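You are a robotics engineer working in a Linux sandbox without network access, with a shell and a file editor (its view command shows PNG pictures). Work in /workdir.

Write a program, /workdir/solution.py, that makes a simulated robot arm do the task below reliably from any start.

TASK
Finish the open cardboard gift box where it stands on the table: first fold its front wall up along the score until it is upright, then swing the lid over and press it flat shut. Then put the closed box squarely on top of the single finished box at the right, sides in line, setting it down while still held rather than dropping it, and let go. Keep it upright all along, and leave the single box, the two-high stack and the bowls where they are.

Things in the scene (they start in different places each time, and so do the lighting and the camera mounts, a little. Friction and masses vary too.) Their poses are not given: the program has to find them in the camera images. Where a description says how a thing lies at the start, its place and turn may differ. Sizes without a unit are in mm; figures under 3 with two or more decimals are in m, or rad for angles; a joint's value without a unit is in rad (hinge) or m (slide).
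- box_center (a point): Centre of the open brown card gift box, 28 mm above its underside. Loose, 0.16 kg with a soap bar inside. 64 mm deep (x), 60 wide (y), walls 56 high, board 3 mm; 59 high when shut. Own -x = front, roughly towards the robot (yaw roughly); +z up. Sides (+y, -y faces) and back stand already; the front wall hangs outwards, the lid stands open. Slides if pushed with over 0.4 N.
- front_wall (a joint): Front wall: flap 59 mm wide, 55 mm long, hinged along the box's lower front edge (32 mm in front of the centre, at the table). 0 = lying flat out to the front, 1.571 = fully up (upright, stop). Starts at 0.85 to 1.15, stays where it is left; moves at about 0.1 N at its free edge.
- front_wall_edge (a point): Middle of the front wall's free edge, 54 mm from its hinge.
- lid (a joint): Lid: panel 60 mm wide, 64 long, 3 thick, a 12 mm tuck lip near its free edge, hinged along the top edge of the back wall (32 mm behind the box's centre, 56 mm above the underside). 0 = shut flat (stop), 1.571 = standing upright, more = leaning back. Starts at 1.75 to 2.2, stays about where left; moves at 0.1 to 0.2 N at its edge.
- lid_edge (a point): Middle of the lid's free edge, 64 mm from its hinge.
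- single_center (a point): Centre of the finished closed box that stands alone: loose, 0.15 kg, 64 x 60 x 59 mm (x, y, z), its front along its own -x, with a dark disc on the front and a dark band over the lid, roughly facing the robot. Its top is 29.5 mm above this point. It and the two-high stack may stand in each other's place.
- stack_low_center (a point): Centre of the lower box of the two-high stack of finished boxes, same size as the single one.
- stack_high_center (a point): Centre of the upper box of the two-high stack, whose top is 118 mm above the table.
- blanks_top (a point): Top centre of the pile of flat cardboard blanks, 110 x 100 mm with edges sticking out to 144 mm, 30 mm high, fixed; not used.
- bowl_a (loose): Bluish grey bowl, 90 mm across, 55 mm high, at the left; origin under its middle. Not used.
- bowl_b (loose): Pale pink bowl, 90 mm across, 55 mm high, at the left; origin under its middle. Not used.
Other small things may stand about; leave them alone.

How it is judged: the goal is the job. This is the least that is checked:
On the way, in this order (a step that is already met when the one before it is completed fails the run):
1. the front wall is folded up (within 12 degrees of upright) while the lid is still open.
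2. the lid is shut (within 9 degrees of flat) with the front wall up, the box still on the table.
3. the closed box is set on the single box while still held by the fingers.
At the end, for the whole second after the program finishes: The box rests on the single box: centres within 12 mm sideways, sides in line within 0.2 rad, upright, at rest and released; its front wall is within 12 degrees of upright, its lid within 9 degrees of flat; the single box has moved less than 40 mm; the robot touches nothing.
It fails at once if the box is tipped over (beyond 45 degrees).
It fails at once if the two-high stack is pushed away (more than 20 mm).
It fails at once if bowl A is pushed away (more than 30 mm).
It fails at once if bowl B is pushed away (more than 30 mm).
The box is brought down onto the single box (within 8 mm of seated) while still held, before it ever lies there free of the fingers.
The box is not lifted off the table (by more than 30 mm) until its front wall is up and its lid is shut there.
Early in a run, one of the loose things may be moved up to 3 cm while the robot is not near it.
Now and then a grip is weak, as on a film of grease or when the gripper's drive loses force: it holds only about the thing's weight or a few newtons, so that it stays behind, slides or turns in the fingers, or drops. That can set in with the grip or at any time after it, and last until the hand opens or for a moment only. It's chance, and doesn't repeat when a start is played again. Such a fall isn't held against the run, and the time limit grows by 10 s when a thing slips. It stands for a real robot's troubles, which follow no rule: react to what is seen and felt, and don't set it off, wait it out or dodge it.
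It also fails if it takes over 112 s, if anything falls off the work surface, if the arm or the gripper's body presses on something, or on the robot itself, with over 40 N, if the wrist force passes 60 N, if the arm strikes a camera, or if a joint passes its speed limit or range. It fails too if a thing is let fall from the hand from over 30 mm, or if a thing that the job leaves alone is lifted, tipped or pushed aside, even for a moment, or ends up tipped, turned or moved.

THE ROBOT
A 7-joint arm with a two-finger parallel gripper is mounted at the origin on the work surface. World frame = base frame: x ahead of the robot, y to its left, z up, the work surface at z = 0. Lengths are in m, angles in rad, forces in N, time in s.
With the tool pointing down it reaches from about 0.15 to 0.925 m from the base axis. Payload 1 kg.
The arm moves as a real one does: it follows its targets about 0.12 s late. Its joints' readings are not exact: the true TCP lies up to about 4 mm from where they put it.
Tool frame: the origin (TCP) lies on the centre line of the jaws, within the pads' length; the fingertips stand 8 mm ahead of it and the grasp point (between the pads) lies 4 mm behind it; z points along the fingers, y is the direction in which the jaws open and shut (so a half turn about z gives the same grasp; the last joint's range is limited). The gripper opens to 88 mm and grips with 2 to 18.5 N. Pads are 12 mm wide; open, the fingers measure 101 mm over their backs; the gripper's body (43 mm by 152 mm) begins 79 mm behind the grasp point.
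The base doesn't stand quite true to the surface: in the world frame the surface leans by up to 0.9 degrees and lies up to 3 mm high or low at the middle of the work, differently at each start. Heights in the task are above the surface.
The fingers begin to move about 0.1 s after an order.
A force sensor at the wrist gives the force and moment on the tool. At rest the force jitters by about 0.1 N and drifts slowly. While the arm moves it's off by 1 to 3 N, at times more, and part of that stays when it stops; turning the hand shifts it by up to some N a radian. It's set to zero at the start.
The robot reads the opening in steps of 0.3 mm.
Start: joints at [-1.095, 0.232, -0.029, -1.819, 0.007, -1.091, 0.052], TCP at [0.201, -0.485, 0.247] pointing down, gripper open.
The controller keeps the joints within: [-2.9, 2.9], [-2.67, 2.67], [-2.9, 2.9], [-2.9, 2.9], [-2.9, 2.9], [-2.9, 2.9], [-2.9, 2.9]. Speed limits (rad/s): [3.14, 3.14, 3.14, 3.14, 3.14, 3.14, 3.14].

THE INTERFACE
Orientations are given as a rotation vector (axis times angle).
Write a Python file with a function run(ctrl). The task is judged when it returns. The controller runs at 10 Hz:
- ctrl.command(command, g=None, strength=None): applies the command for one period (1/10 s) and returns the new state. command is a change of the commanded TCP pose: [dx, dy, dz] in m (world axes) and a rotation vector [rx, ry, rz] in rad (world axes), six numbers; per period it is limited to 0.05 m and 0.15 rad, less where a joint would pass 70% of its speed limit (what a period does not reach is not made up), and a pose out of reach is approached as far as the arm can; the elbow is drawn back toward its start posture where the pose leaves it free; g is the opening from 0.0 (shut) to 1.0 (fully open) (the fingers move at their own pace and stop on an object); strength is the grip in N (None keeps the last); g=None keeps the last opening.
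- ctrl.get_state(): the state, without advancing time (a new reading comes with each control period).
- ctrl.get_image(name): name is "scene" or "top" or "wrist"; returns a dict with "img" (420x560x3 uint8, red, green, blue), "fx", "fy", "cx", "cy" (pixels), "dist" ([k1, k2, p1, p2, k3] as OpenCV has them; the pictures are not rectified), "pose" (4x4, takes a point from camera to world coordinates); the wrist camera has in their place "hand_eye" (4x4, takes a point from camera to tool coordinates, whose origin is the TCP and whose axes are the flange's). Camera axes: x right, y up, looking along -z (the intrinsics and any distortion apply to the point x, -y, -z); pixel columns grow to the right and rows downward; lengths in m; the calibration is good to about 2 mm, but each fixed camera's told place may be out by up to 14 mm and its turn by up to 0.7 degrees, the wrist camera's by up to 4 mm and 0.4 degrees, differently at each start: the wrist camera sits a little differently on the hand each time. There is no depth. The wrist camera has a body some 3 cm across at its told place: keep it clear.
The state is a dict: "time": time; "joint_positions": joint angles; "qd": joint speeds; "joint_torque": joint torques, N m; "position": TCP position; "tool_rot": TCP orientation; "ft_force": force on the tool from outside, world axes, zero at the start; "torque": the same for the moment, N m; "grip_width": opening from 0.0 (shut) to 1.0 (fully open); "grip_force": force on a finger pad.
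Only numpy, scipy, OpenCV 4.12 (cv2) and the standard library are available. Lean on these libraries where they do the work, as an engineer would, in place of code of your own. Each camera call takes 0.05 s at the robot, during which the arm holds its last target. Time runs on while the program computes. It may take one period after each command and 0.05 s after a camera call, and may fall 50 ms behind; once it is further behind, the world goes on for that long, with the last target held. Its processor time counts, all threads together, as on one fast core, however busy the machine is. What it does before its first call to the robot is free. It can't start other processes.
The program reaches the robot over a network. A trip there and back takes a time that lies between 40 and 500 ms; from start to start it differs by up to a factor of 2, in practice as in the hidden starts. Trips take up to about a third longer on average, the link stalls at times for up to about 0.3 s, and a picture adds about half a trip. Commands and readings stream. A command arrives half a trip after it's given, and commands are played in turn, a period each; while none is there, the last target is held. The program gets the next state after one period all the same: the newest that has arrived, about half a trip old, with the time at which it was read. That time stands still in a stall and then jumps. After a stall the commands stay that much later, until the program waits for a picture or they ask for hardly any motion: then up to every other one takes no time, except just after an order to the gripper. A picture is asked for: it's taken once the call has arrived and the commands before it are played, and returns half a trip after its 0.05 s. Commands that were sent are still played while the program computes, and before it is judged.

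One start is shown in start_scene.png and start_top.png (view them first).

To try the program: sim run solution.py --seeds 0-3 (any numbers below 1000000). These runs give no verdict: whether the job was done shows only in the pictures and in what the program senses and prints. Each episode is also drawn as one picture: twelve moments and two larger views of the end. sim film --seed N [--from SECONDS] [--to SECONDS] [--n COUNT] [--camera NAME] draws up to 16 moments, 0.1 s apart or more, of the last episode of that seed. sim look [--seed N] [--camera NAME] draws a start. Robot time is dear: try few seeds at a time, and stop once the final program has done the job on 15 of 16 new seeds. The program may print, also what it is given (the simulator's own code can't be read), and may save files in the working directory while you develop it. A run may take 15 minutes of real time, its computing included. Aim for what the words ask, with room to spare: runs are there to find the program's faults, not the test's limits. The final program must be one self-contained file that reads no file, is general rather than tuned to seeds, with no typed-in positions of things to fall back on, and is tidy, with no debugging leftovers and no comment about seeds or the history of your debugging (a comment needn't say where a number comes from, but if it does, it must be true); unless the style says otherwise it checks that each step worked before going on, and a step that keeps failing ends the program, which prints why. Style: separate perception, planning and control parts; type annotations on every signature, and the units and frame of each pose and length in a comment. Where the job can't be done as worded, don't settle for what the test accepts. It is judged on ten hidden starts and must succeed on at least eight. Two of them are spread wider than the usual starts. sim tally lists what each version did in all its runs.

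View /workdir/start_scene.png

View /workdir/start_top.png

```bash
cd /workdir; ls -la; sim --help; sim run --help; sim film --help; sim look --help; nproc; python3 -V
```

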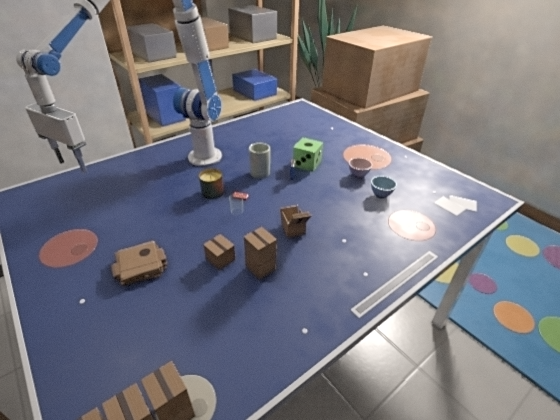

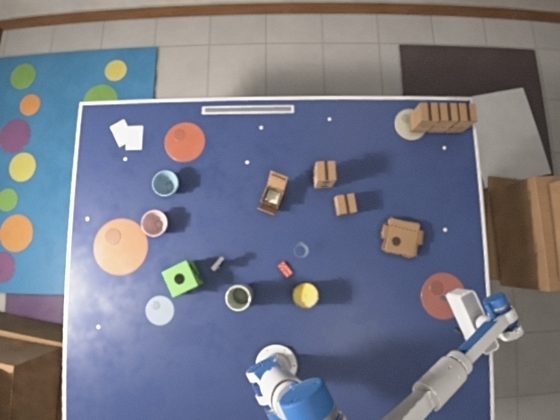

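```text
total 648
drwxr-xr-x  3 agent agent   4096 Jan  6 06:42 .
drwxr-xr-x 23 root  root    4096 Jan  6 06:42 ..
drwxr-xr-x  2 agent agent   4096 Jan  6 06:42 pics
-rw-r--r--  1 agent agent 347345 Jan  1  1970 start_scene.png
-rw-r--r--  1 agent agent 300021 Jan  1  1970 start_top.png
usage: sim [-h] {run,look,film,tally} ...

positional arguments:
  {run,look,film,tally}

options:
  -h, --help            show this help message and exit
usage: sim run [-h] [--seeds SEEDS] [--film] program

positional arguments:
  program

options:
  -h, --help     show this help message and exit
  --seeds SEEDS
  --film
usage: sim film [-h] [--seed SEED] [--from START] [--to STOP] [--n N]
                [--camera CAMERA]

options:
  -h, --help       show this help message and exit
  --seed SEED
  --from START
  --to STOP
  --n N
  --camera CAMERA
usage: sim look [-h] [--seed SEED] [--camera CAMERA]

options:
  -h, --help       show this help message and exit
  --seed SEED
  --camera CAMERA
4
Python 3.13.15
```

```bash
cd /workdir; for s in 0 1 2 3 4 5; do sim look --seed $s; done; sim look --seed 0 --camera wrist; ls -la pics; python3 -c "import cv2,scipy,numpy;print(cv2.__version__,scipy.__version__,numpy.__version__)"; python3 -c "import matplotlib"
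```

```text
picture: /workdir/pics/look_1.png
picture: /workdir/pics/look_2.png
picture: /workdir/pics/look_3.png
picture: /workdir/pics/look_4.png
picture: /workdir/pics/look_5.png
picture: /workdir/pics/look_6.png
picture: /workdir/pics/look_7.png
total 2328
drwxr-xr-x 2 agent agent   4096 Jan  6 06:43 .
drwxr-xr-x 3 agent agent   4096 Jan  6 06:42 ..
-rw-r--r-- 1 agent agent 344506 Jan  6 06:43 look_1.png
-rw-r--r-- 1 agent agent 336037 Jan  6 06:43 look_2.png
-rw-r--r-- 1 agent agent 347983 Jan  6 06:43 look_3.png
-rw-r--r-- 1 agent agent 343514 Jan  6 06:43 look_4.png
-rw-r--r-- 1 agent agent 344750 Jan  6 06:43 look_5.png
-rw-r--r-- 1 agent agent 342153 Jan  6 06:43 look_6.png
-rw-r--r-- 1 agent agent 302911 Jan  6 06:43 look_7.png
4.12.0 1.16.1 2.3.5
Traceback (most recent call last):
  File "<string>", line 1, in <module>
    import matplotlib
ModuleNotFoundError: No module named 'matplotlib'
```

```bash
cd /workdir; for s in 0 1 2 3 4 5; do sim look --seed $s --camera top; done; python3 -c "
import cv2,numpy as np
im=[cv2.imread(f'pics/look_{i}.png') for i in range(1,7)]
cv2.imwrite('m1.png',np.vstack([np.hstack(im[:3]),np.hstack(im[3:])]))
im=[cv2.imread(f'pics/look_{i}.png') for i in range(8,14)]
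cv2.imwrite('m2.png',np.vstack([np.hstack(im[:3]),np.hstack(im[3:])]))
"
```

View /workdir/m1.png

View /workdir/m2.png

View /workdir/pics/look_7.png

```text
picture: /workdir/pics/look_8.png
picture: /workdir/pics/look_9.png
picture: /workdir/pics/look_10.png
picture: /workdir/pics/look_11.png
picture: /workdir/pics/look_12.png
picture: /workdir/pics/look_13.png
```

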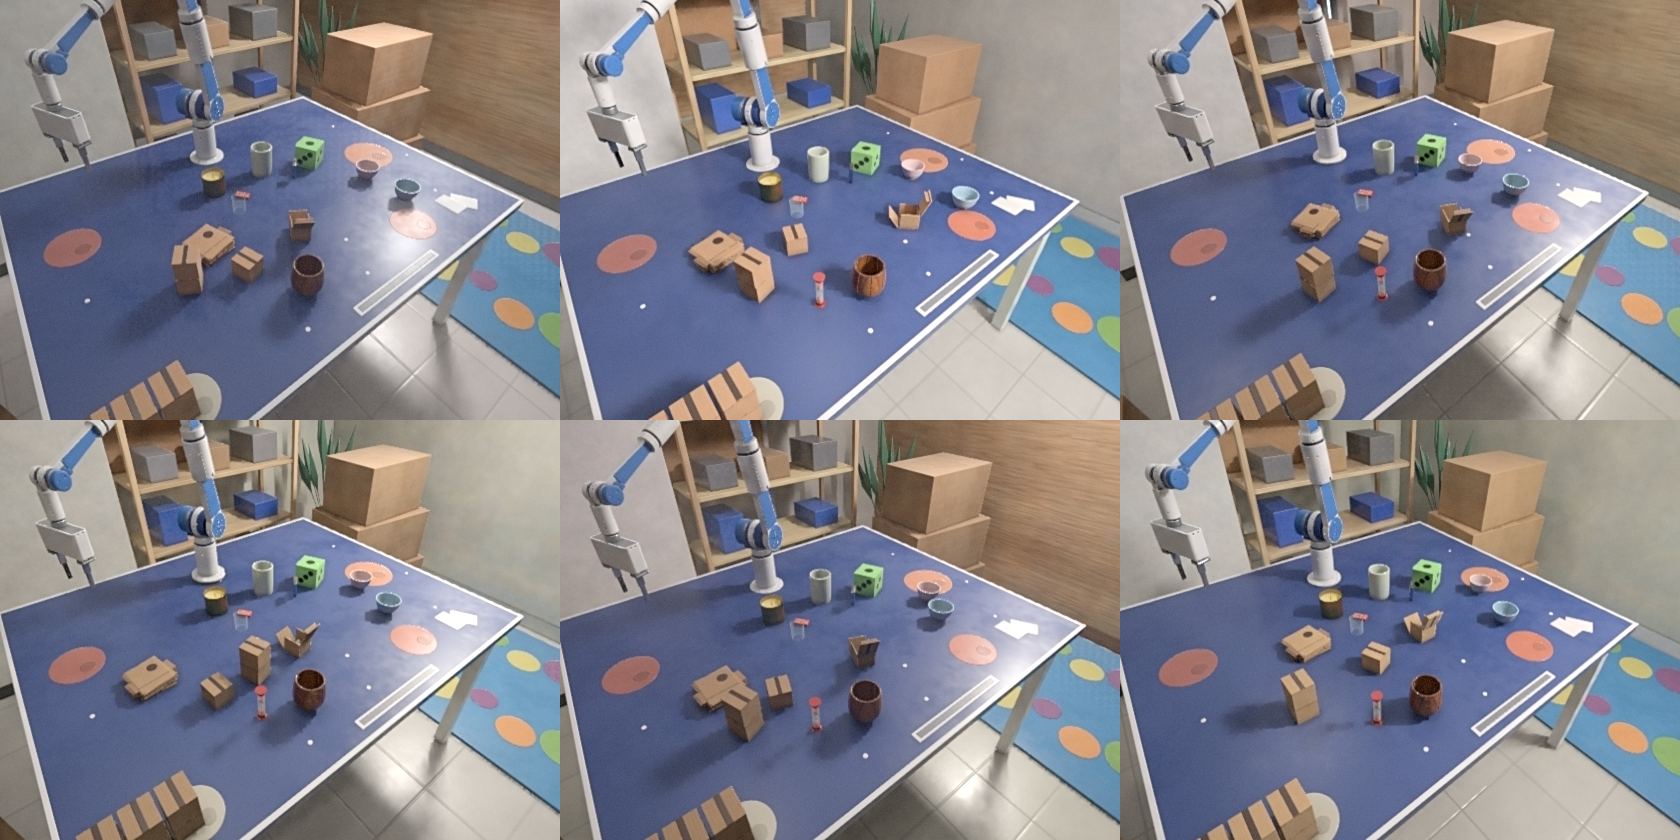

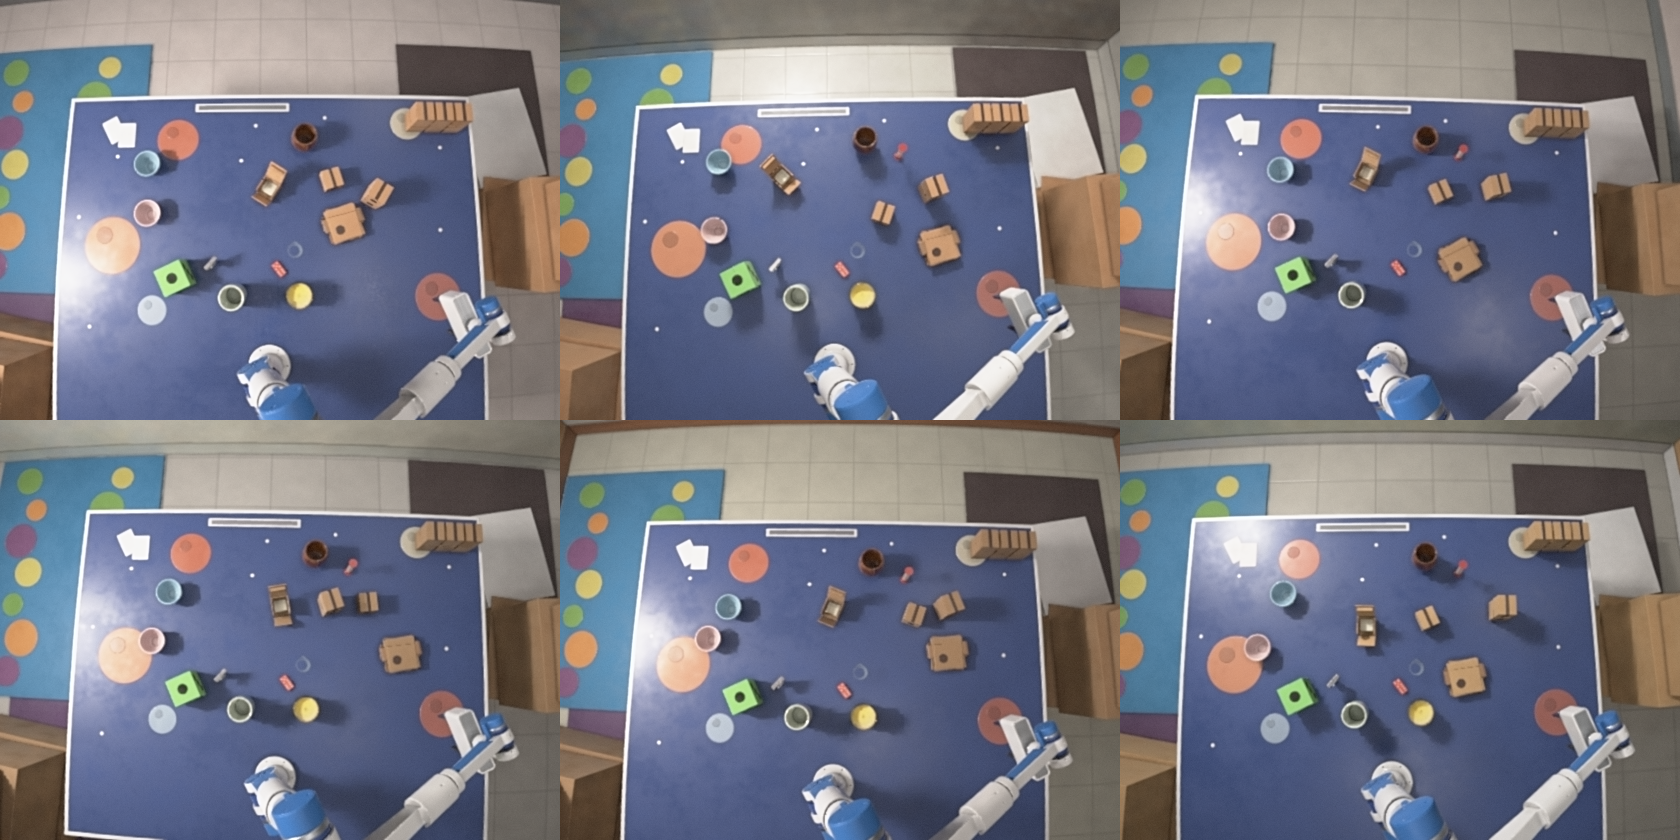

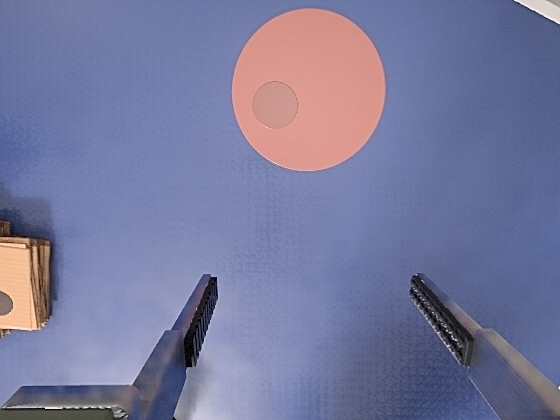

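```bash
cd /workdir; mkdir -p data; cat > probe.py <<'E'
import numpy as np, pickle, time
from scipy.spatial.transform import Rotation as R
def run(ctrl):
    np.set_printoptions(precision=4,suppress=True)
    s=ctrl.get_state(); print(s)
    rec=[]
    def snap(n):
        im=ctrl.get_image(n); st=ctrl.get_state(); rec.append((n,im,st)); return im
    for n in ('top','scene','wrist'):
        im=snap(n); print(n,{k:v for k,v in im.items() if k!='img'}, ctrl.get_state()['time'])
    p=np.array(s['position']); r=R.from_rotvec(s['tool_rot']); print(r.as_matrix())
    def go(P,Q,n):
        nonlocal p,r
        d=(np.array(P)-p)/n; w=(Q*r.inv()).as_rotvec()/n
        for i in range(n): st=ctrl.command(np.r_[d,w])
        p=np.array(P); r=Q
        for i in range(8):
            st=ctrl.command(np.zeros(6))
            print(round(st['time'],2),np.array(st['position'])-p,np.array(st['ft_force']))
        print(np.array(st['joint_positions']),(R.from_rotvec(st['tool_rot'])*r.inv()).as_rotvec())
    r0=r
    D=R.from_matrix([[1,0,0],[0,-1,0],[0,0,-1]])
    if abs((D*r0.inv()).magnitude())>1.7: D=R.from_euler('z',np.pi)*D
    go([0.45,-0.2,0.25],D,20); snap('wrist')
    go([0.5,0.0,0.2],D,10); snap('wrist')
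    go([0.5,0.0,0.13],D,5); snap('wrist'); snap('scene');snap('top')
    pickle.dump(rec,open('data/probe.pkl','wb'))
E
sim run probe.py --seeds 0
```

```text
seed 0: ran (10.47 s)
  peaks (forces smoothed over 0.04 s; joint_speed as a share of its limit): {'wrist_N': 0.67, 'joint_speed': 0.14}
  printed:
    {'time': 0.0, 'joint_positions': array([-1.0945,  0.2315, -0.0286, -1.8203,  0.0076, -1.0911,  0.0521]), 'qd': array([-0.0013, -0.0008, -0.0009, -0.0002,  0.0005,  0.0024,  0.0004]), 'joint_torque': array([ -0.0791, -13.0194,  -0.3644,   5.852 ,  -0.229 ,   0.029 ,
             0.0277]), 'position': array([ 0.2008, -0.4845,  0.2461]), 'tool_rot': array([-2.6116,  1.7448,  0.0015]), 'ft_force': array([0., 0., 0.]), 'torque': array([-0.0033, -0.0021, -0.005 ]), 'grip_force': 0.0, 'grip_width': 1.0014185201997277}
    top {'fx': 355.51528929906675, 'fy': 355.51528929906675, 'cx': 282.0712519244727, 'cy': 207.41506048640878, 'dist': array([-0.0872,  0.    ,  0.    ,  0.    ,  0.    ]), 'pose': array([[-0.013 ,  0.9908, -0.1344,  0.3722],
           [-0.9999, -0.0138, -0.0052, -0.0505],
           [-0.007 ,  0.1344,  0.9909,  1.2313],
           [ 0.    ,  0.    ,  0.    ,  1.    ]])} 0.2833
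    scene {'fx': 353.7779374563779, 'fy': 353.7779374563779, 'cx': 275.6204237334595, 'cy': 204.05602377343246, 'dist': array([-0.0113,  0.    ,  0.    ,  0.    ,  0.    ]), 'pose': array([[ 0.6152, -0.4861,  0.6207,  1.1904],
           [ 0.7883,  0.3684, -0.4928, -0.5705],
           [ 0.0109,  0.7925,  0.6098,  0.7725],
           [ 0.    ,  0.    ,  0.    ,  1.    ]])} 0.7
    wrist {'fx': 348.10614554483533, 'fy': 348.10614554483533, 'cx': 278.68507637267373, 'cy': 215.57033745523592, 'dist': array([0.0064, 0.    , 0.    , 0.    , 0.    ]), 'hand_eye': array([[ 0.0004,  0.9624,  0.2715,  0.0723],
           [ 1.    , -0.0003, -0.0003, -0.0144],
           [-0.0002,  0.2715, -0.9624, -0.1392],
           [ 0.    ,  0.    ,  0.    ,  1.    ]])} 1.1083
    [[ 0.3828 -0.9238 -0.0004]
     [-0.9238 -0.3828  0.0011]
     [-0.0012 -0.0001 -1.    ]]
    3.21 [-0.0317 -0.0366  0.0001] [-1.67   -1.062  -0.0376]
    3.31 [-0.0191 -0.0225  0.0002] [-0.5125 -1.3255 -0.2335]
    3.41 [-0.0067 -0.0085  0.0003] [-1.8964 -0.4497  0.3607]
    3.51 [-0.     -0.0006  0.0003] [-0.7373  0.1724 -0.5361]
    3.61 [0.0007 0.0005 0.0003] [-1.5281 -0.3518 -0.434 ]
    3.71 [ 0.0002 -0.0002  0.0003] [-1.4856 -0.6977 -0.2392]
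    3.81 [ 0.0001 -0.0006  0.0004] [-1.4792 -0.5783 -0.3799]
    3.91 [ 0.0001 -0.0007  0.0004] [-1.3155 -0.3973 -0.2477]
    [-0.5351  0.142   0.2004 -1.9183 -0.0318 -1.0831 -0.3216] [-0.0003 -0.0012 -0.0001]
    5.42 [-0.0119 -0.053   0.0142] [-1.7286 -0.3089 -0.4448]
    5.53 [-0.0071 -0.033   0.009 ] [-1.5015 -0.8788  0.877 ]
    5.62 [-0.0033 -0.0133  0.0033] [-1.7409  0.2806 -0.0607]
    5.72 [-0.0011 -0.0024  0.0006] [-1.0195 -0.5746  0.1614]
    5.83 [-0.0002 -0.0001  0.0004] [-1.3124 -0.5407 -0.0266]
    5.92 [-0.     -0.0007  0.0005] [-1.1319 -0.5644  0.099 ]
    6.02 [ 0.     -0.001   0.0005] [-1.3818 -0.3882 -0.0227]
    6.12 [ 0.0001 -0.0009  0.0005] [-1.3542 -0.4618 -0.0334]
    [-0.1045  0.2084  0.191  -1.9632 -0.048  -0.9729  0.1105] [-0.0003 -0.0013 -0.001 ]
    7.13 [ 0.0004 -0.0005  0.0356] [-1.8572 -0.2526  0.8217]
    7.23 [ 0.0003 -0.0005  0.0217] [-1.3916  0.3608 -0.1551]
    7.33 [ 0.0001 -0.0004  0.008 ] [-0.8604 -0.7618 -0.528 ]
    7.43 [-0.0007 -0.0006  0.0008] [-1.5684 -0.305  -0.2817]
    7.53 [-0.0002 -0.0006  0.0001] [-1.1997 -0.4669 -0.061 ]
    7.63 [-0.0005 -0.0006  0.0002] [-1.2424 -0.5228  0.0322]
    7.72 [-0.0007 -0.0006  0.0002] [-1.4024 -0.4774 -0.0365]
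    7.83 [-0.0004 -0.0006  0.0003] [-1.1916 -0.3708 -0.0964]
    [-0.0199  0.3096  0.0969 -2.0199 -0.0411 -0.8131  0.1007] [-0.0003 -0.0007  0.    ]
seed 0 drawn, picture: /workdir/pics/film_1_0.png
1 run
```

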